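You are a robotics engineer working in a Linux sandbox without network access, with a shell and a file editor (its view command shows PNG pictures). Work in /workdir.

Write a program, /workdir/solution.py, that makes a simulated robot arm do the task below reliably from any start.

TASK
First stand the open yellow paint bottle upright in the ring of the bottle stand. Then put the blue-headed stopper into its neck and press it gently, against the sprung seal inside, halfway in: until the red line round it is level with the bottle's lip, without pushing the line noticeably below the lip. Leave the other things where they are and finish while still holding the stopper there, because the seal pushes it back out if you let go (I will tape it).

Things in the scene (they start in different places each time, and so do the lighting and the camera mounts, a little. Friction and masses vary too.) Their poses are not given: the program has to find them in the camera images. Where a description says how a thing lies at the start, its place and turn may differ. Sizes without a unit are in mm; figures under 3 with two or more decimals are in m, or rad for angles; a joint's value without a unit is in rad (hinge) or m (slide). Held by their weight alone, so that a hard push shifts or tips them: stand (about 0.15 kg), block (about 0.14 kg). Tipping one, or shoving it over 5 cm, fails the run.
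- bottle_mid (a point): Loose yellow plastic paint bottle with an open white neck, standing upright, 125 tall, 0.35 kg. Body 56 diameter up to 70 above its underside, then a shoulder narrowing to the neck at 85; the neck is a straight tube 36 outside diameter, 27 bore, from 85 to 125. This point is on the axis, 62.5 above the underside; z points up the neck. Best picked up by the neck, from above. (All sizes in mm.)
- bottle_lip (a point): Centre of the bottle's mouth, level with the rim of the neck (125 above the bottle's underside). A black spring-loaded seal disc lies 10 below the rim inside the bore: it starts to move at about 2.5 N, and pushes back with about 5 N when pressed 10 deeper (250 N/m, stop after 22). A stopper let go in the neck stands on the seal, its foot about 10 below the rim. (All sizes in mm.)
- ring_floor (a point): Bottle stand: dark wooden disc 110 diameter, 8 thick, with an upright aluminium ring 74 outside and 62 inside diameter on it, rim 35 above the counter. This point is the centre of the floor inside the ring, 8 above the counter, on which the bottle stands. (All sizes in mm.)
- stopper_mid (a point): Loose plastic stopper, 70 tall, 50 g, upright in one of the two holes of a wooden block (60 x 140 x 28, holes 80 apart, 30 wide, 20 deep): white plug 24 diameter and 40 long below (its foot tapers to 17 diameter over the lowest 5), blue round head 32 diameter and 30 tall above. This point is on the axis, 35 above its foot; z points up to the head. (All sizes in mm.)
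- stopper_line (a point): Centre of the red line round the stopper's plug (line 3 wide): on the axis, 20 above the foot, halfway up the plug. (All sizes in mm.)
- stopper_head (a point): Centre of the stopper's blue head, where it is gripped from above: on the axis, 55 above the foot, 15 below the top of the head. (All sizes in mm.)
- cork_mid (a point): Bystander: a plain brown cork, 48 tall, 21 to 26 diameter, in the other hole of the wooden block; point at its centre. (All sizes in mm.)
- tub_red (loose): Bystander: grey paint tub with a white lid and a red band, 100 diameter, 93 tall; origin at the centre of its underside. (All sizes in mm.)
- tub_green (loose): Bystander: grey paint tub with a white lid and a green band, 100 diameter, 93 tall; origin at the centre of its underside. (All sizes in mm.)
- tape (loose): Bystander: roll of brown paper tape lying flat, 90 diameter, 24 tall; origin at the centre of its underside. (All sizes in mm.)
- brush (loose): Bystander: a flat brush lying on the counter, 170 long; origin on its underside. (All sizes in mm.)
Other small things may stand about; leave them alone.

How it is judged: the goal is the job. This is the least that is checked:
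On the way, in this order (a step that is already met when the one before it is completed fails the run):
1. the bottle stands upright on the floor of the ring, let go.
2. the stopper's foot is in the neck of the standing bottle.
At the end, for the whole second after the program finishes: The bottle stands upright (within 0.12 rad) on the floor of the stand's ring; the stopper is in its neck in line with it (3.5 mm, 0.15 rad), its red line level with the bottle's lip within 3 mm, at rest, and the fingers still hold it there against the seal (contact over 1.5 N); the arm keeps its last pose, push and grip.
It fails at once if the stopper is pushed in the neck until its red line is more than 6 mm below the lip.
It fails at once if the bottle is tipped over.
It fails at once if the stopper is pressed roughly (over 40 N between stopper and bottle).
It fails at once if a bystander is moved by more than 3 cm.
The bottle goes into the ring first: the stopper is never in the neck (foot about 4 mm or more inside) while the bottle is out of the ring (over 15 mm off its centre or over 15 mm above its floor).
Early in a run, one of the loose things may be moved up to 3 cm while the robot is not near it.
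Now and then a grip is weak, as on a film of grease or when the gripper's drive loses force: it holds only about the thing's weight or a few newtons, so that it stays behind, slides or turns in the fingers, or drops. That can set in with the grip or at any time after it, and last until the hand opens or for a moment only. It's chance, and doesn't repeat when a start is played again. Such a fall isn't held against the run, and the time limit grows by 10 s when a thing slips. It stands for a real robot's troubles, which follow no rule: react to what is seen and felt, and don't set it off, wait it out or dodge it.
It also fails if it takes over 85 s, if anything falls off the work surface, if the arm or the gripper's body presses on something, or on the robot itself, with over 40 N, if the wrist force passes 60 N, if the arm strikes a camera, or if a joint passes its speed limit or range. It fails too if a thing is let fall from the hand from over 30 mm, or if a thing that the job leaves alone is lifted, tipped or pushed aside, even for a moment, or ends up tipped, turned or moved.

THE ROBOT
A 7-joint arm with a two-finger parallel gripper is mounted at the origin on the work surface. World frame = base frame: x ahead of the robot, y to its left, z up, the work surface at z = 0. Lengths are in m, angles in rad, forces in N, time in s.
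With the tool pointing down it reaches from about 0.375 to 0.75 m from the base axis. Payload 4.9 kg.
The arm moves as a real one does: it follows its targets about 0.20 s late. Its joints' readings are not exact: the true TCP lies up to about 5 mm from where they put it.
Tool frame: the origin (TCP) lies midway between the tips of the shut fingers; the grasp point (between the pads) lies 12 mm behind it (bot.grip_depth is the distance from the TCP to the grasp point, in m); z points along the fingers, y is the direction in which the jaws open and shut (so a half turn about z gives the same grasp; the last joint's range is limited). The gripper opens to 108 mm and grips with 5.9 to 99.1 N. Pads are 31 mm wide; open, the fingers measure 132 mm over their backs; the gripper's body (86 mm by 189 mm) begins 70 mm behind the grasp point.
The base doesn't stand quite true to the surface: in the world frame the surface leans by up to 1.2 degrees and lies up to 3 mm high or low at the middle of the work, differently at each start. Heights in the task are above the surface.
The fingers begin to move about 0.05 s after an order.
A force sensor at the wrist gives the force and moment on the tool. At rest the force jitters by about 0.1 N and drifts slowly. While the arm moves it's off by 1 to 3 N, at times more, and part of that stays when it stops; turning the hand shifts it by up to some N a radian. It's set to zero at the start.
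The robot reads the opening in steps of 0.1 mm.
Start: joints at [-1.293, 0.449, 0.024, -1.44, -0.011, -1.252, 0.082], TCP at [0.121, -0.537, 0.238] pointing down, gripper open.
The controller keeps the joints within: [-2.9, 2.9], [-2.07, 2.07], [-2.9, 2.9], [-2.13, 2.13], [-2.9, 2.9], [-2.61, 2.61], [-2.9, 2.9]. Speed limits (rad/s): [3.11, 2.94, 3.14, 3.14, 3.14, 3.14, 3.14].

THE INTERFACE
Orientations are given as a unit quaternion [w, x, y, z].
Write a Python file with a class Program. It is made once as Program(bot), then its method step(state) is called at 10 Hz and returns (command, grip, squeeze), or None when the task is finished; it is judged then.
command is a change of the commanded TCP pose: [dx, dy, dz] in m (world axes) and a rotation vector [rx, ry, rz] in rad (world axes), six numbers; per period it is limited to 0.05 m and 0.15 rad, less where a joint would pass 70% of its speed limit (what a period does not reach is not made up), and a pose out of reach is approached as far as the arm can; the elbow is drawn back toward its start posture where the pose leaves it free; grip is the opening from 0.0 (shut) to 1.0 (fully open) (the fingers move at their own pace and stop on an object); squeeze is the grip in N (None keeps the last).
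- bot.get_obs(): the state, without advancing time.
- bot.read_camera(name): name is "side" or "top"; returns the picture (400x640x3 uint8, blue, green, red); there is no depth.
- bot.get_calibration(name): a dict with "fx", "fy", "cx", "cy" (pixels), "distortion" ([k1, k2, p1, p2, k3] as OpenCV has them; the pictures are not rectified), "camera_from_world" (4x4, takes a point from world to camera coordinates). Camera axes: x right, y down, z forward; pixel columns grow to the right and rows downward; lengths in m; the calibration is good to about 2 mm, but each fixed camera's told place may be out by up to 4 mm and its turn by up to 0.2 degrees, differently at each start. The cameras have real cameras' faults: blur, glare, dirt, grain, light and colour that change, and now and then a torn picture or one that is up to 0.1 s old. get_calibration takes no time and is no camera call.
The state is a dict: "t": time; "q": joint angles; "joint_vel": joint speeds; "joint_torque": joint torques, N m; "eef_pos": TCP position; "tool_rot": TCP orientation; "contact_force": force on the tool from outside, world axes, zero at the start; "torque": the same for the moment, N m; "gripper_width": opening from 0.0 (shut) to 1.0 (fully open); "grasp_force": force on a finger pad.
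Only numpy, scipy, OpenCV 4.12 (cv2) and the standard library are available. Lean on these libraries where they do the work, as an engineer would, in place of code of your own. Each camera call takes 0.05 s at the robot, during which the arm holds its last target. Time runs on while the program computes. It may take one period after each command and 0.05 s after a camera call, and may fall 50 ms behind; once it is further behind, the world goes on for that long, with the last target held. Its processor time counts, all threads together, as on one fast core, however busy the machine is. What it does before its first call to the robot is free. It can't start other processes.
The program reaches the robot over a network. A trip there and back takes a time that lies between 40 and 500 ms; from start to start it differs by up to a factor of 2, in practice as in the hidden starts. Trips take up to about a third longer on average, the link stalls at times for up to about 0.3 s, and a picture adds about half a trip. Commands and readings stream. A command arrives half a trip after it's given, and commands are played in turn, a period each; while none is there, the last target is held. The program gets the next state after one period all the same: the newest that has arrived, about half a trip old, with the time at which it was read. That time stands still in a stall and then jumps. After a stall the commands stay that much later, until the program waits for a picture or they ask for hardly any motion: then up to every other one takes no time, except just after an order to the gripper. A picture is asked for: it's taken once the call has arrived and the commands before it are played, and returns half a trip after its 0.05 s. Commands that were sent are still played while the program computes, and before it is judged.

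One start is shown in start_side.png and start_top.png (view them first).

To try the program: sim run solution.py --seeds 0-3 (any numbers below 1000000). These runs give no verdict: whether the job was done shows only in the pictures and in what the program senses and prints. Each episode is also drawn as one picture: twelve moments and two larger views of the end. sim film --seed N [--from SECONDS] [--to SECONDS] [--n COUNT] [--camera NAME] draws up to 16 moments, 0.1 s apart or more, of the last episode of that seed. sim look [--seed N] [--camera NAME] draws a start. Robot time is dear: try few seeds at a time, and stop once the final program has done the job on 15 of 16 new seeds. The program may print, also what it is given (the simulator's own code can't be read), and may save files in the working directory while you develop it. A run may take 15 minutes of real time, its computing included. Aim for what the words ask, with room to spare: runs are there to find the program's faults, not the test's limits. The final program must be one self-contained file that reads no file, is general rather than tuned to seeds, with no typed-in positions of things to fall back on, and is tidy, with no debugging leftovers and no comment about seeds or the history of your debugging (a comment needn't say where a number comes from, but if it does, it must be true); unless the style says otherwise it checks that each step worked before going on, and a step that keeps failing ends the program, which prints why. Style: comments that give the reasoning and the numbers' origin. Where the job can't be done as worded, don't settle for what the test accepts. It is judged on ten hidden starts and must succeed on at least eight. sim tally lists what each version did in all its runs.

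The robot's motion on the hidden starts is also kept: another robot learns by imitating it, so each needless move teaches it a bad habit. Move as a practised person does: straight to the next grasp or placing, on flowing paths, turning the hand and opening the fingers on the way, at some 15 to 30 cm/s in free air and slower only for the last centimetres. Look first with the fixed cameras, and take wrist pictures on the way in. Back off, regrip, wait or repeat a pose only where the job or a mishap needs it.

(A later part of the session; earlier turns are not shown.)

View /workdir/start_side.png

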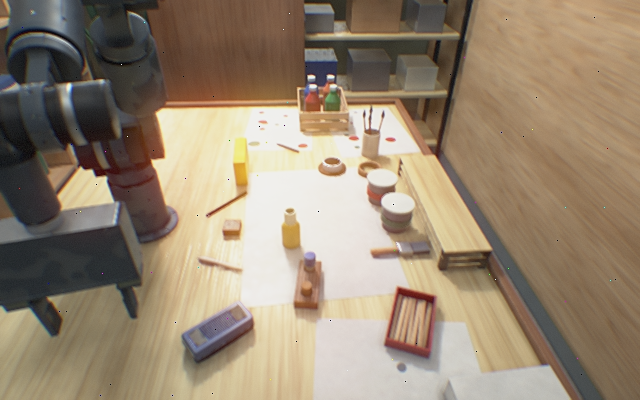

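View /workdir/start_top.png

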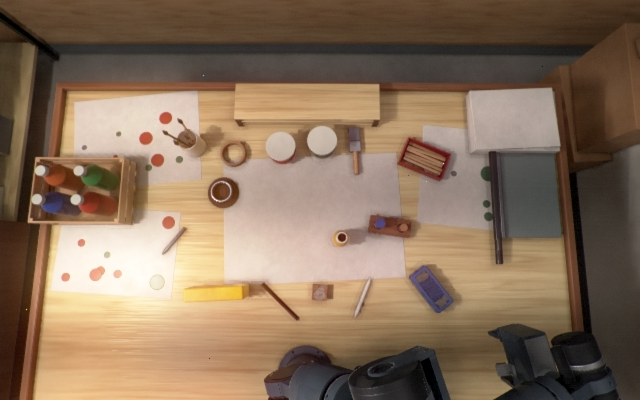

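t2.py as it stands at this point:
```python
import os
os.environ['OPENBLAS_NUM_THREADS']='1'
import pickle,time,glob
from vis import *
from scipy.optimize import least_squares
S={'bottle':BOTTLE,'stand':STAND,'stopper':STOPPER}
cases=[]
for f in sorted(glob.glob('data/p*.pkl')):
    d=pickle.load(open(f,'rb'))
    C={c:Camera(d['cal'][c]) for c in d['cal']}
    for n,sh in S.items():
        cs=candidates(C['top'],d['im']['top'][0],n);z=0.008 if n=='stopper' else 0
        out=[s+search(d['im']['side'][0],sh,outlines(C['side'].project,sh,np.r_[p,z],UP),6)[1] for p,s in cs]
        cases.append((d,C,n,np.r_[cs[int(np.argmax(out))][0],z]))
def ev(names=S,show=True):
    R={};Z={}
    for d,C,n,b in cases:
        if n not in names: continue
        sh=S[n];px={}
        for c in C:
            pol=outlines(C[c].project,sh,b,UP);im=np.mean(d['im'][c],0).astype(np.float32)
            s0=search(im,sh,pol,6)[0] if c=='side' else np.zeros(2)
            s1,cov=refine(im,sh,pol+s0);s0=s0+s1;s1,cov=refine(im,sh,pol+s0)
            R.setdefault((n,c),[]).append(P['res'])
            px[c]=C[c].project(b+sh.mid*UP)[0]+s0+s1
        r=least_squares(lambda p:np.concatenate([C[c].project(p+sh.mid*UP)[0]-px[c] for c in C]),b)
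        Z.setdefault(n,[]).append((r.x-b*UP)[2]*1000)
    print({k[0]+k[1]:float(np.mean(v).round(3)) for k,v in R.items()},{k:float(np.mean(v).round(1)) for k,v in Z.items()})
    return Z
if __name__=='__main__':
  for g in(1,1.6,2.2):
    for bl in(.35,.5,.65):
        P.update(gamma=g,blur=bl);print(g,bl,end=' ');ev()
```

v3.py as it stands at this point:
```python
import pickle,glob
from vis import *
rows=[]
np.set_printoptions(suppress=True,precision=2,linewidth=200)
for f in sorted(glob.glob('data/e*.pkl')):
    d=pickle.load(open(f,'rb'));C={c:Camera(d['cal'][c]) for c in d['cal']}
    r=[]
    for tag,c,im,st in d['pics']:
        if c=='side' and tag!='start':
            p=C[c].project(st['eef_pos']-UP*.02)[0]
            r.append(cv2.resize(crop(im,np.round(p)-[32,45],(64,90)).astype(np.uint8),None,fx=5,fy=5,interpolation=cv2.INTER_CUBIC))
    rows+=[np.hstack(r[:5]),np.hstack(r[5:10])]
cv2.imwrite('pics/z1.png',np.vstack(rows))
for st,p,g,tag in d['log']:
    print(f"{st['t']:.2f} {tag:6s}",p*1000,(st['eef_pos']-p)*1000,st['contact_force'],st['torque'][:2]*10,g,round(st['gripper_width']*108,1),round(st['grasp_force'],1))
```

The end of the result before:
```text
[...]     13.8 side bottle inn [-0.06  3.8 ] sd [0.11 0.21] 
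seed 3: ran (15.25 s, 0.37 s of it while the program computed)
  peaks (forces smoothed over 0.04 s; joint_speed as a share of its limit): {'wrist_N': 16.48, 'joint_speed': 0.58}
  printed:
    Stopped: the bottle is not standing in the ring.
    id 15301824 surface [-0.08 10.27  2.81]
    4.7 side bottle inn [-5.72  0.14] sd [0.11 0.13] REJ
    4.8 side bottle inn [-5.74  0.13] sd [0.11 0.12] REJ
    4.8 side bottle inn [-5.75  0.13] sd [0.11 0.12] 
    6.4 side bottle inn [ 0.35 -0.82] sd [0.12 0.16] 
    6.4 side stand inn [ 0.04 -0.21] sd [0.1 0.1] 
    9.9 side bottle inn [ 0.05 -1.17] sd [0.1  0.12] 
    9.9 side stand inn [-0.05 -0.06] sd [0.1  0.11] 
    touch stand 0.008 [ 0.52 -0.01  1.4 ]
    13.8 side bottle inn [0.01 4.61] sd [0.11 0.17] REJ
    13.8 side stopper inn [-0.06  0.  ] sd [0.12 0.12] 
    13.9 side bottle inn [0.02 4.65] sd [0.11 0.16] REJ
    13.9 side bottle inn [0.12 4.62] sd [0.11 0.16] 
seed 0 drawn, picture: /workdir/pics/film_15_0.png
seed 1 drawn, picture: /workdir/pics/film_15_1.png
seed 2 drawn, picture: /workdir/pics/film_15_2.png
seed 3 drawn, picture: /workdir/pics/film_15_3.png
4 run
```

```bash
cd /workdir; cat > replay.py <<'E'
import os,sys
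os.environ['OPENBLAS_NUM_THREADS']='1'
exec(open('/workdir/dev.py').read())
TILES=[]
_rf=refine
def refine(img,shape,pol,blur,hiders=(),behind=()):
    r=_rf(img,shape,pol,blur,hiders,behind)
    if blur>.6:
        c=np.round(pol.reshape(-1,2).mean(0))-[22,27];k=6
        t=cv2.resize(cv2.getRectSubPix(img,(45,55),tuple(c+[22,27])),None,fx=k,fy=k,interpolation=cv2.INTER_CUBIC)
        for h in hiders: cv2.polylines(t,[cv2.convexHull(np.int32((h-c+.5)*k))],True,(0,0,255))
        if r is not None:
            for h in pol+r[0]: cv2.polylines(t,[cv2.convexHull(np.int32((h-c+.5)*k))],True,(0,255,0))
        TILES.append((shape,t))
    return r
class Fake:
    def __init__(s,d): s.d=d;s.i=-1
    def get_calibration(s,n): return s.d['cal'][n]
    def read_camera(s,n):
        ps=s.d['pics']
        c=[i for i in range(len(ps)) if ps[i][0]==n and -0.05<=ps[i][2]['t']-s.t<1.2] or [len(ps)-1]
        s.i=([i for i in c if i>s.i] or c[-1:])[0];return ps[s.i][1]
    def get_obs(s): return s.d['pics'][s.i][2]
def replay(i):
    d=pickle.load(open(f'data/r{i}.pkl','rb'));f=Fake(d);EV.clear();TILES.clear()
    p=_P(Bot(f))
    for st,*_ in d['log']:
        f.t=st['t']
        if p.step(st) is None: break
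    return p
if __name__=='__main__':
    rows=[]
    for i in sys.argv[2:]:
        replay(i);print('\n'.join(EV))
        want={'b':SHAPES['bottle'],'s':SHAPES['stand'],'t':SHAPES['stopper'],'h':HELD_STOPPER}
        rows.append(np.hstack([t for s,t in TILES if any(s is want[c] for c in sys.argv[1])][-7:]))
    w=max(r.shape[1] for r in rows)
    cv2.imwrite('pics/z1.png',np.vstack([np.pad(r,((0,0),(0,w-r.shape[1]),(0,0))) for r in rows]))
E
cat > lg.py <<'E'
import pickle,sys,numpy as np
np.set_printoptions(suppress=True,precision=1,linewidth=200,floatmode='fixed')
d=pickle.load(open(f'data/r{sys.argv[1]}.pkl','rb'))
for st,p,o,tag in d['log']:
    if float(sys.argv[2])<=st['t']<=float(sys.argv[3]): print(f"{st['t']:.2f}",st['eef_pos']*1000,(p-st['eef_pos'])*1000,st['contact_force'],round(st['gripper_width']*108,1),round(st['grasp_force']),tag)
E
python3 replay.py b 15302021 15301800 15301799 15301824 >/dev/null; python3 lg.py 15301800 3.5 16
```

View /workdir/pics/z1.png

```text
3.58 [441.7 -17.4 179.7] [  4.7 109.5  -9.5] [-0.9  0.8 -1.3] 70.0 0 pick_bottle/travel
3.69 [442.1   7.4 175.5] [  3.8 104.4  -6.9] [-1.4 -0.7 -1.0] 70.0 0 pick_bottle/travel
3.78 [441.8  29.9 172.0] [ 3.6 95.9 -4.5] [0.1 0.8 0.2] 70.0 0 pick_bottle/travel
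3.88 [442.0  55.9 169.2] [ 3.2 77.0 -2.2] [-1.0  0.4 -0.5] 70.0 0 pick_bottle/travel
3.98 [442.3  80.0 167.5] [ 2.8 57.2 -0.9] [-1.3  1.4 -0.6] 70.0 0 pick_bottle/travel
4.08 [442.6  99.8 166.6] [ 2.3 37.5 -2.7] [-0.7  1.1 -0.3] 70.0 0 pick_bottle/travel
4.40 [443.3 129.4 165.8] [  1.1   8.2 -10.2] [-0.9  0.8  0.2] 70.0 0 pick_bottle/travel
4.50 [443.7 131.1 166.0] [  0.5   6.5 -24.3] [-0.6  0.3  0.3] 70.0 0 pick_bottle/travel
4.61 [444.1 131.9 165.2] [  0.0   5.8 -41.5] [-0.6  0.5  0.7] 70.0 0 pick_bottle/travel
4.70 [444.5 132.0 161.3] [ -0.4   5.7 -51.5] [-0.3 -0.2  0.4] 70.0 0 pick_bottle/travel
4.81 [444.0 132.6 150.5] [  0.2   5.1 -49.0] [-0.6  0.5  1.2] 70.0 0 pick_bottle/travel
4.88 [443.7 132.9 139.8] [  0.5   4.8 -41.0] [-0.5  0.1  0.5] 70.0 0 pick_bottle/travel
5.00 [443.0 132.8 122.0] [  1.1   4.9 -23.2] [-1.3 -0.1  0.1] 70.0 0 pick_bottle/close_on
5.11 [442.8 132.5 109.3] [  1.4   5.2 -10.5] [-0.6  0.6 -0.5] 70.0 0 pick_bottle/close_on
5.20 [442.9 132.2 103.0] [ 1.3  5.5 -4.3] [-0.8 -0.7  0.8] 67.2 1 pick_bottle/close_on
5.30 [443.2 131.9 100.3] [ 0.9  5.8 -1.5] [-0.8 -1.2  1.4] 55.7 1 pick_bottle/close_on
5.40 [443.4 132.2  99.4] [ 0.7  5.5 -0.7] [-0.7 -0.9  1.5] 42.7 1 pick_bottle/close_on
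5.51 [443.4 132.5  99.1] [ 0.7  5.2 -0.3] [-0.7 -0.7  5.3] 38.5 19 pick_bottle/close_on
5.59 [443.6 132.5  99.0] [0.6 5.2 2.4] [-0.6 -0.7  6.6] 38.5 19 carry_bottle/travel
6.10 [443.7 132.5  99.0] [ 0.5  5.2 10.4] [-0.8 -0.8  7.6] 38.5 19 carry_bottle/travel
6.20 [443.6 132.5  99.0] [ 0.5  5.2 23.6] [-0.8 -0.8  7.5] 38.5 19 carry_bottle/travel
6.29 [443.2 132.5  99.1] [ 1.0  6.5 41.0] [-0.6 -0.3  0.4] 38.5 19 carry_bottle/travel
6.40 [442.0 132.8 102.4] [ 2.6 12.9 51.1] [-1.1  1.1 -4.6] 38.5 19 carry_bottle/travel
6.50 [442.4 132.7 111.7] [ 2.9 25.3 49.3] [-0.6 -0.3 -5.0] 38.5 19 carry_bottle/travel
6.60 [443.3 133.2 125.7] [ 3.2 43.5 37.2] [-0.7 -0.1 -4.3] 38.5 19 carry_bottle/travel
6.70 [443.8 136.0 139.9] [ 4.1 64.8 23.0] [-2.0 -2.0 -2.9] 38.5 19 carry_bottle/travel
6.78 [444.4 141.8 150.3] [ 5.1 85.3 12.7] [-1.6 -0.1 -3.4] 38.5 19 carry_bottle/travel
6.88 [445.3 153.6 158.6] [ 5.7 99.7  4.4] [-0.3 -0.8 -3.3] 38.5 19 carry_bottle/travel
7.00 [446.4 174.6 162.8] [  6.1 102.6   0.2] [-1.0 -0.8 -3.5] 38.5 19 carry_bottle/travel
7.10 [447.6 197.1 164.0] [ 5.9 98.6 -1.0] [-1.4  0.4 -3.2] 38.5 19 carry_bottle/travel
7.19 [449.1 219.7 164.5] [ 5.3 89.2 -1.5] [-0.9  0.7 -4.2] 38.5 19 carry_bottle/travel
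7.29 [450.7 244.3 164.8] [ 4.1 72.5 -1.8] [-0.7 -0.5 -4.0] 38.5 19 carry_bottle/travel
7.39 [452.2 266.5 164.8] [ 2.8 53.0 -1.8] [-1.1  0.4 -4.0] 38.5 19 carry_bottle/travel
7.49 [453.3 284.8 164.5] [ 1.7 34.7 -1.5] [-0.5  1.0 -2.9] 38.5 19 settle
7.60 [453.8 299.4 164.0] [ 1.1 20.1 -1.0] [-0.8  1.5 -4.1] 38.5 19 settle
7.70 [454.2 307.1 163.2] [ 0.8 12.4 -0.2] [-0.7  0.8 -3.6] 38.5 19 settle
7.80 [454.1 311.2 162.7] [0.9 8.3 0.3] [-0.9  0.5 -3.2] 38.5 19 settle
7.89 [453.8 313.3 162.8] [1.2 6.2 0.2] [-0.6  0.5 -4.0] 38.5 19 settle
8.00 [453.8 314.4 163.3] [ 1.2  5.1 -0.3] [-0.6  0.3 -3.4] 38.5 19 settle
8.09 [453.9 314.6 163.4] [ 1.1  4.9 -0.4] [-0.5  0.2 -3.4] 38.5 19 settle
8.19 [453.9 314.6 163.1] [ 1.1  5.0 -0.1] [-0.5  0.4 -3.6] 38.5 19 settle
8.30 [453.9 314.5 162.8] [1.1 5.0 0.2] [-0.8  0.3 -3.4] 38.5 19 settle
8.40 [453.9 314.4 162.6] [1.1 5.1 0.3] [-0.6  0.2 -3.5] 38.5 19 settle
8.49 [454.0 314.3 162.6] [1.0 5.2 0.4] [-0.6  0.3 -3.6] 38.5 19 settle
8.59 [453.9 314.3 162.5] [1.0 5.2 0.5] [-0.7  0.3 -3.6] 38.5 19 settle
8.70 [454.0 314.3 162.5] [-0.1  1.5  0.0] [-0.8  0.3 -3.6] 38.5 19 lower_bottle/travel
9.01 [454.0 314.3 162.5] [-0.3  5.4  0.0] [-0.9  0.3 -3.5] 38.5 19 lower_bottle/travel
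9.10 [453.9 314.4 162.5] [-0.3  6.8  0.0] [-0.8 -0.1 -3.6] 38.5 19 lower_bottle/travel
9.20 [453.7 315.6 162.7] [ 0.3  5.4 -7.2] [-0.5  0.0 -3.3] 38.5 19 lower_bottle/sink
9.30 [453.7 317.7 163.0] [  0.4   3.3 -14.5] [-0.7  1.0 -3.6] 38.5 19 lower_bottle/sink
9.41 [454.1 319.0 162.5] [  0.0   2.0 -18.4] [-0.9  0.7 -3.6] 38.5 19 lower_bottle/sink
9.51 [454.5 320.0 159.5] [ -0.4   1.0 -17.6] [-0.7  0.5 -3.2] 38.5 19 lower_bottle/sink
9.61 [454.2 320.5 154.3] [ -0.1   0.5 -13.6] [-1.1  0.6 -3.5] 38.5 19 lower_bottle/sink
9.69 [454.2 320.4 149.9] [-0.2  0.6 -9.8] [-0.1  0.5 -3.6] 38.5 19 lower_bottle/sink
9.81 [454.0 320.7 144.9] [-0.0  0.3 -5.5] [-0.7  0.0 -3.6] 38.5 19 lower_bottle/sink
9.88 [454.0 320.9 143.0] [ 0.0  0.1 -4.3] [-0.9  0.2 -4.0] 38.5 19 lower_bottle/sink
10.00 [454.0 321.0 141.4] [ 0.0 -0.0 -3.4] [-0.7  0.3 -4.1] 38.5 19 lower_bottle/sink
10.10 [454.1 321.0 140.5] [-0.1  0.0 -3.2] [-0.5  0.3 -3.8] 38.5 19 lower_bottle/sink
10.20 [454.1 321.0 139.7] [-0.1  0.0 -3.1] [-0.4  0.3 -3.5] 38.5 19 lower_bottle/sink
10.31 [454.0 321.0 138.8] [-0.1  0.0 -2.9] [-0.4  0.2 -3.8] 38.5 19 lower_bottle/sink
10.40 [454.0 321.0 138.1] [-0.1  0.0 -2.9] [-0.5  0.3 -3.7] 38.5 19 lower_bottle/sink
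10.50 [454.0 321.0 137.4] [-0.0  0.0 -2.8] [-0.4  0.5 -3.5] 38.5 19 lower_bottle/sink
10.60 [454.0 321.0 136.6] [-0.0  0.0 -2.8] [-0.3  0.5 -3.8] 38.5 19 lower_bottle/sink
10.71 [454.0 321.0 135.9] [-0.0  0.0 -2.8] [-0.6  0.3 -3.7] 38.5 19 lower_bottle/sink
10.80 [454.0 321.0 135.2] [-0.0  0.0 -2.8] [-0.7  0.4 -3.7] 38.5 19 lower_bottle/sink
10.90 [454.0 321.0 134.6] [-0.1  0.0 -2.8] [-0.3  0.5 -3.5] 38.5 19 lower_bottle/sink
11.01 [453.9 321.0 133.8] [-0.0  0.0 -2.7] [-0.6  0.4 -3.8] 38.5 19 lower_bottle/sink
11.11 [454.0 321.0 133.1] [-0.1  0.0 -2.7] [-0.6  0.5 -3.8] 38.5 19 lower_bottle/sink
11.21 [453.9 321.0 132.4] [-0.1  0.1 -9.0] [-0.6  0.3 -3.6] 38.5 19 lower_bottle/sink
11.30 [453.9 321.1 131.7] [ -0.2   0.1 -13.7] [-0.7  0.3 -3.9] 38.5 19 lower_bottle/sink
11.40 [453.9 321.1 131.0] [ -0.2   0.1 -15.7] [-0.5  0.2 -3.6] 38.5 19 lower_bottle/sink
11.50 [454.3 321.2 129.0] [-0.6 -0.0  7.0] [ 2.4  4.0 15.4] 38.5 20 lower_bottle
11.59 [454.9 322.0 127.5] [-1.2 -0.8  8.6] [ 2.4 10.4 47.0] 38.8 21 settle
11.70 [455.2 322.5 124.8] [-1.5 -1.3 11.3] [ 2.7 10.8 47.2] 39.2 21 settle
11.80 [454.4 322.3 125.2] [-0.7 -1.1 10.9] [0.6 0.0 0.4] 39.2 19 settle
11.90 [453.3 321.9 128.9] [ 0.4 -0.7  7.1] [-0.9  0.6 -3.3] 38.6 19 settle
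12.00 [453.7 321.3 132.9] [ 0.1 -0.1  3.1] [-0.3 -0.2 -3.6] 38.6 19 settle
12.11 [453.7 321.2 134.7] [-0.0 -0.1  1.3] [-0.5  0.2 -3.7] 38.6 19 settle
12.21 [453.6 321.3 135.2] [ 0.6 -0.2  0.1] [-0.7  0.4 -3.6] 38.6 19 lower_bottle/sink
12.72 [453.7 321.2 136.0] [ 0.6 -0.1 -1.3] [-0.9  0.4 -3.4] 38.6 19 lower_bottle/sink
12.81 [453.7 321.2 136.0] [ 0.6 -0.1 -2.0] [-0.9  0.5 -3.5] 38.6 19 lower_bottle/sink
12.92 [453.8 321.1 136.0] [ 0.5  0.0 -2.7] [-0.8  0.4 -3.4] 38.6 19 lower_bottle/sink
13.01 [453.9 321.0 136.0] [ 0.4  0.1 -3.4] [-0.9  0.1 -3.4] 38.6 19 lower_bottle/sink
13.12 [454.3 321.0 135.6] [ 0.1  0.1 -3.7] [-0.8  0.6 -3.3] 38.6 19 lower_bottle/sink
13.21 [454.4 321.1 134.6] [-0.1 -0.0 -3.5] [-0.8  0.4 -3.2] 38.6 19 lower_bottle/sink
13.32 [454.5 321.0 133.5] [-0.2  0.1 -3.0] [-0.5  0.7 -3.6] 38.6 19 lower_bottle/sink
13.42 [454.6 320.8 132.6] [-0.2  0.3 -2.8] [-0.7  0.2 -3.6] 38.6 19 lower_bottle/sink
13.52 [454.6 320.7 131.9] [-0.3  0.4 -2.8] [-0.6  0.5 -3.5] 38.6 19 lower_bottle/sink
13.62 [454.5 320.8 131.1] [-0.2  0.3 -2.7] [-0.7  0.3 -3.8] 38.6 19 lower_bottle/sink
13.72 [454.4 320.9 130.4] [-0.1  0.2 -2.7] [-0.8  0.4 -3.9] 38.6 19 lower_bottle/sink
13.81 [454.4 321.0 129.7] [-0.1  0.1 -2.8] [-0.4  0.3 -4.0] 38.6 19 lower_bottle/sink
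13.90 [454.3 321.1 129.1] [-0.1  0.1 -2.8] [-0.7  0.6 -4.0] 38.6 19 lower_bottle/sink
14.01 [454.3 321.1 128.3] [-0.1  0.1 -9.0] [-0.6  0.4 -3.9] 38.6 19 lower_bottle/sink
14.11 [454.3 321.1 127.6] [ -0.2   0.1 -13.4] [-0.6  0.4 -3.7] 38.6 19 lower_bottle/sink
14.22 [454.3 321.1 126.8] [ -0.3   0.1 -15.1] [-0.6  0.4 -3.1] 38.6 19 lower_bottle/sink
14.32 [454.8 321.6 124.9] [-0.8 -0.4  7.1] [ 1.8  9.2 37.8] 38.9 21 lower_bottle
14.42 [455.3 322.4 123.2] [-1.2 -1.2  8.8] [ 1.8 11.1 44.8] 39.2 21 settle
14.52 [455.3 322.6 120.6] [-1.3 -1.3 11.5] [ 1.7 10.0 45.4] 39.7 22 settle
14.62 [454.2 322.2 122.0] [-0.1 -1.0 10.0] [-0.5  0.1 -3.7] 39.2 19 settle
14.71 [453.7 322.0 125.8] [ 0.4 -0.7  6.2] [-0.9  1.5 -3.7] 36.2 20 settle
14.82 [454.1 321.4 129.6] [-0.0 -0.1  2.4] [-0.6  0.2 -3.5] 36.2 20 settle
14.90 [454.1 321.3 130.8] [ 0.0 -0.1  1.3] [-0.8  0.5 -3.7] 36.2 20 settle
15.02 [454.0 321.3 131.3] [ 0.3 -0.2  0.1] [-0.8  0.2 -3.8] 36.2 20 lower_bottle/sink
15.53 [454.1 321.2 132.0] [ 0.2 -0.1 -1.3] [-0.8  0.3 -4.0] 36.2 20 lower_bottle/sink
15.64 [454.1 321.2 132.0] [ 0.2 -0.1 -2.0] [-0.9  0.2 -3.9] 36.2 20 lower_bottle/sink
15.74 [454.1 321.2 132.0] [ 0.2 -0.1 -2.7] [-0.9  0.3 -4.0] 36.2 20 lower_bottle/sink
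15.84 [454.1 321.2 132.0] [ 0.2 -0.1 -3.4] [-0.9  0.2 -4.0] 36.2 20 lower_bottle/sink
15.94 [454.3 321.1 131.7] [-0.0  0.0 -3.8] [-0.7  0.2 -3.7] 36.2 20 lower_bottle/sink
```

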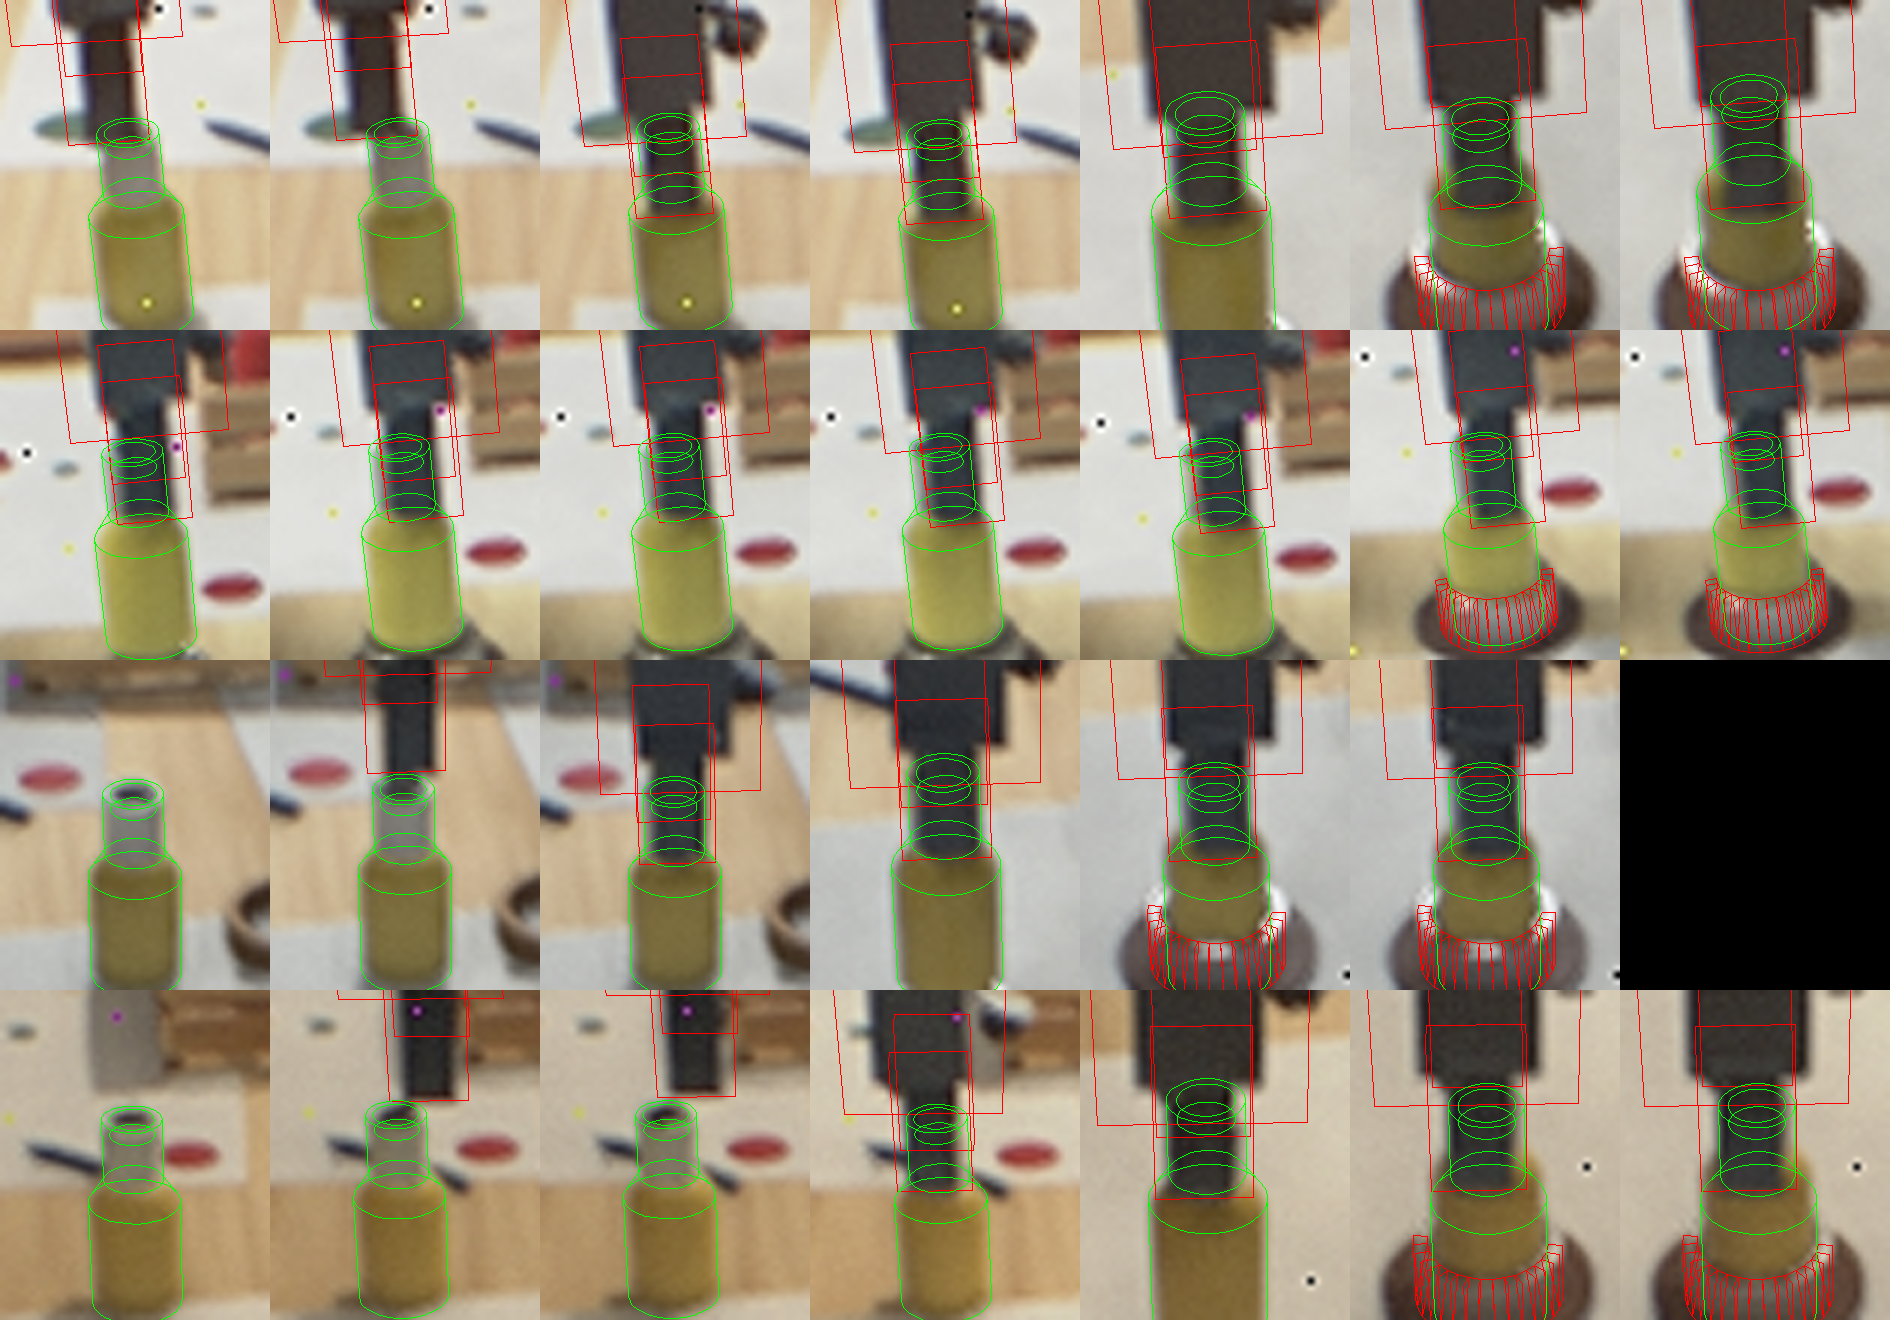

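```bash
cd /workdir; cat > v6.py <<'E'
import pickle,numpy as np
np.set_printoptions(suppress=True,precision=2,linewidth=200,floatmode='fixed')
for i in (15301800,15302021):
  d=pickle.load(open(f'data/r{i}.pkl','rb'))
  for st,p,o,tag in d['log'][2:46:2]: print(f"{st['t']:.1f} r={np.hypot(*st['eef_pos'][:2]):.3f}",st['q'],st['joint_vel'])
import glob
for f in glob.glob('data/r*.pkl'):
  d=pickle.load(open(f,'rb'));print(f,[((p-st['eef_pos'])*1000,round(st['gripper_width']*108,1)) for st,p,o,tag in d['log'] if 'close_on' in tag][-1])
E
python3 v6.py; sed -i 's/c=np.round(pol.reshape(-1,2).mean(0))-\[22,27\];k=6/q=pol.reshape(-1,2);c=np.round((q.min(0)+q.max(0))\/2)-[22,27];k=6/' replay.py
cat > v7.py <<'E'
exec(open('replay.py').read().split("if __name__")[0])
import glob
CASES=[]
def refine(img,shape,pol,blur,hiders=(),behind=()):
    r=_rf(img,shape,pol,blur,hiders,behind)
    if blur>.6 and shape is SHAPES['bottle'] and r: CASES.append((img,pol+r[0]))
    return r
rows=[]
for f in sorted(glob.glob('data/r*.pkl')):
    CASES.clear();replay(f[6:-4]);row=[]
    for img,pol in CASES[:6]:
        q=pol.reshape(-1,2);c=np.round([pol[0][:32,0].mean(),q[:,1].max()-14])-[14,20];k=9
        t=cv2.resize(cv2.getRectSubPix(img,(29,41),tuple(c+[14,20])),None,fx=k,fy=k,interpolation=cv2.INTER_CUBIC)
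        for h in pol[:2]:
            for p in cv2.convexHull(np.int32((h-c+.5)*k))[:,0]: cv2.circle(t,tuple(map(int,p)),1,(0,0,255))
        row.append(t)
    rows.append(np.hstack(row))
w=max(r.shape[1] for r in rows)
cv2.imwrite('pics/z1.png',np.vstack([np.pad(r,((0,0),(0,w-r.shape[1]),(0,0))) for r in rows]))
E
python3 v7.py
```

View /workdir/pics/z1.png

```text
0.9 r=0.550 [-1.29  0.45  0.02 -1.44 -0.01 -1.25  0.08] [ 0.01 -0.00  0.00  0.00  0.00 -0.00  0.03]
1.1 r=0.548 [-1.28  0.45  0.02 -1.45 -0.01 -1.25  0.10] [ 0.11 -0.03 -0.02 -0.06  0.00  0.03  0.18]
1.3 r=0.541 [-1.23  0.43  0.02 -1.47 -0.01 -1.23  0.18] [ 0.34 -0.08 -0.04 -0.18  0.02  0.10  0.56]
1.5 r=0.530 [-1.16  0.42  0.01 -1.51 -0.01 -1.21  0.30] [ 0.50 -0.11 -0.05 -0.24  0.02  0.13  0.81]
1.7 r=0.515 [-1.04  0.39 -0.00 -1.56 -0.00 -1.19  0.50] [ 0.56 -0.11 -0.06 -0.24  0.02  0.13  0.99]
1.9 r=0.502 [-0.93  0.37 -0.01 -1.61  0.00 -1.16  0.72] [ 0.59 -0.09 -0.06 -0.22  0.02  0.12  1.12]
2.1 r=0.489 [-0.80  0.35 -0.03 -1.65  0.01 -1.13  0.96] [ 0.60 -0.08 -0.07 -0.20  0.02  0.12  1.21]
2.3 r=0.478 [-0.69  0.34 -0.04 -1.69  0.01 -1.11  1.19] [ 0.59 -0.06 -0.06 -0.17  0.02  0.10  1.24]
2.5 r=0.467 [-0.56  0.33 -0.05 -1.72  0.01 -1.09  1.46] [ 0.60 -0.05 -0.05 -0.15  0.02  0.09  1.26]
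2.7 r=0.458 [-0.44  0.32 -0.06 -1.75  0.02 -1.08  1.72] [ 0.61 -0.04 -0.04 -0.14  0.02  0.09  1.32]
2.9 r=0.451 [-0.32  0.31 -0.07 -1.78  0.02 -1.06  1.98] [ 0.62 -0.02 -0.03 -0.12  0.02  0.08  1.34]
3.1 r=0.445 [-0.20  0.31 -0.07 -1.80  0.02 -1.04  2.24] [ 0.61 -0.01 -0.02 -0.09  0.02  0.07  1.32]
3.3 r=0.442 [-0.07  0.31 -0.07 -1.81  0.03 -1.03  2.52] [ 0.60  0.01 -0.00 -0.05  0.02  0.06  1.27]
3.5 r=0.442 [ 0.05  0.32 -0.08 -1.82  0.03 -1.02  2.76] [ 0.75  0.09 -0.19  0.03  0.16  0.04  1.01]
3.7 r=0.442 [ 0.32  0.39 -0.31 -1.76  0.16 -1.02  2.87] [ 1.73  0.65 -1.76  0.41  0.97 -0.13  0.20]
3.9 r=0.446 [ 0.62  0.53 -0.62 -1.69  0.37 -1.06  2.89] [ 1.31  0.76 -1.40  0.37  1.08 -0.27  0.04]
4.1 r=0.454 [ 0.82  0.67 -0.84 -1.63  0.55 -1.12  2.89] [ 0.67  0.57 -0.83  0.23  0.76 -0.29  0.02]
4.5 r=0.463 [ 0.92  0.77 -0.99 -1.59  0.69 -1.18  2.89] [ 0.01  0.02 -0.04  0.01  0.05 -0.02 -0.00]
4.7 r=0.464 [ 0.92  0.78 -0.99 -1.59  0.71 -1.17  2.89] [-0.01  0.08  0.06 -0.09  0.08  0.15 -0.06]
4.9 r=0.463 [ 0.92  0.80 -0.96 -1.62  0.73 -1.13  2.87] [-0.07  0.17  0.17 -0.18  0.16  0.29 -0.13]
5.1 r=0.462 [ 0.90  0.84 -0.93 -1.65  0.76 -1.07  2.84] [-0.06  0.11  0.11 -0.09  0.10  0.18 -0.09]
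5.3 r=0.462 [ 0.89  0.85 -0.92 -1.66  0.77 -1.05  2.83] [-0.01  0.01  0.02 -0.02  0.03  0.04 -0.02]
0.8 r=0.550 [-1.29  0.45  0.02 -1.44 -0.01 -1.25  0.08] [ 0.01 -0.01  0.00 -0.00  0.00 -0.00  0.04]
1.0 r=0.549 [-1.28  0.45  0.02 -1.45 -0.01 -1.25  0.10] [ 0.13 -0.03 -0.01 -0.07  0.00  0.03  0.21]
1.2 r=0.542 [-1.23  0.44  0.02 -1.47 -0.01 -1.24  0.18] [ 0.35 -0.07 -0.02 -0.16  0.01  0.08  0.54]
1.4 r=0.532 [-1.15  0.42  0.02 -1.51 -0.01 -1.22  0.31] [ 0.48 -0.09 -0.03 -0.20  0.01  0.10  0.75]
1.6 r=0.520 [-1.04  0.40  0.01 -1.55 -0.00 -1.19  0.49] [ 0.54 -0.09 -0.04 -0.21  0.02  0.11  0.91]
1.8 r=0.509 [-0.93  0.38 -0.00 -1.59 -0.00 -1.17  0.68] [ 0.56 -0.09 -0.05 -0.21  0.02  0.11  1.01]
2.0 r=0.497 [-0.82  0.36 -0.01 -1.63  0.00 -1.15  0.88] [ 0.58 -0.09 -0.05 -0.21  0.02  0.12  1.09]
2.2 r=0.483 [-0.70  0.35 -0.02 -1.67  0.01 -1.13  1.12] [ 0.59 -0.10 -0.05 -0.21  0.02  0.12  1.16]
2.4 r=0.469 [-0.57  0.33 -0.03 -1.72  0.01 -1.10  1.36] [ 0.61 -0.10 -0.05 -0.22  0.02  0.11  1.21]
2.6 r=0.455 [-0.46  0.31 -0.04 -1.76  0.02 -1.08  1.59] [ 0.62 -0.10 -0.04 -0.22  0.02  0.12  1.25]
2.8 r=0.440 [-0.33  0.28 -0.05 -1.81  0.02 -1.06  1.86] [ 0.63 -0.10 -0.02 -0.22  0.02  0.11  1.28]
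3.0 r=0.428 [-0.21  0.27 -0.05 -1.84  0.02 -1.04  2.10] [ 0.63 -0.10 -0.00 -0.20  0.01  0.11  1.29]
3.2 r=0.416 [-0.08  0.25 -0.05 -1.89  0.02 -1.02  2.38] [ 0.63 -0.08  0.02 -0.17  0.01  0.10  1.30]
3.4 r=0.408 [ 0.04  0.23 -0.04 -1.91  0.02 -1.00  2.62] [ 0.63 -0.06  0.04 -0.14  0.00  0.09  1.28]
3.6 r=0.401 [ 0.24  0.24 -0.12 -1.92  0.06 -0.99  2.83] [ 1.58  0.31 -1.32  0.21  0.53  0.01  0.53]
3.8 r=0.395 [ 0.60  0.35 -0.46 -1.86  0.22 -1.00  2.88] [ 1.96  0.74 -1.91  0.35  1.08 -0.13  0.10]
4.0 r=0.395 [ 0.96  0.53 -0.82 -1.79  0.47 -1.05  2.89] [ 1.31  0.85 -1.36  0.28  1.16 -0.35  0.03]
4.2 r=0.402 [ 1.16  0.70 -1.05 -1.74  0.69 -1.14  2.89] [ 0.80  0.85 -1.01  0.23  1.02 -0.52  0.02]
4.4 r=0.411 [ 1.28  0.84 -1.21 -1.70  0.86 -1.24  2.89] [ 0.38  0.62 -0.64  0.15  0.67 -0.45  0.00]
5.0 r=0.421 [ 1.33  0.95 -1.32 -1.67  0.98 -1.33  2.89] [-0.00  0.02 -0.01  0.01  0.02 -0.01  0.00]
5.2 r=0.425 [ 1.33  0.97 -1.32 -1.67  0.99 -1.33  2.89] [-0.04  0.12  0.05  0.05  0.10  0.02  0.00]
5.4 r=0.434 [ 1.32  1.00 -1.30 -1.67  1.02 -1.30  2.89] [-0.06  0.17  0.19 -0.08  0.18  0.20 -0.09]
data/r15302021.pkl (array([-0.66, 13.16,  0.99]), 36.7)
data/r15301800.pkl (array([ 0.73,  5.20, -0.30]), 38.5)
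data/r15301824.pkl (array([ 0.48,  3.60, -0.34]), 36.8)
data/r15301799.pkl (array([-0.22,  0.32, -1.45]), 35.9)
Stopped: the bottle is not standing in the ring.
The bottle met the ring; looking again.
The bottle met the ring; looking again.
Stopped: the bottle is not standing in the ring.
Stopped: the bottle is not standing in the ring.
Stopped: the bottle is not standing in the ring.
```

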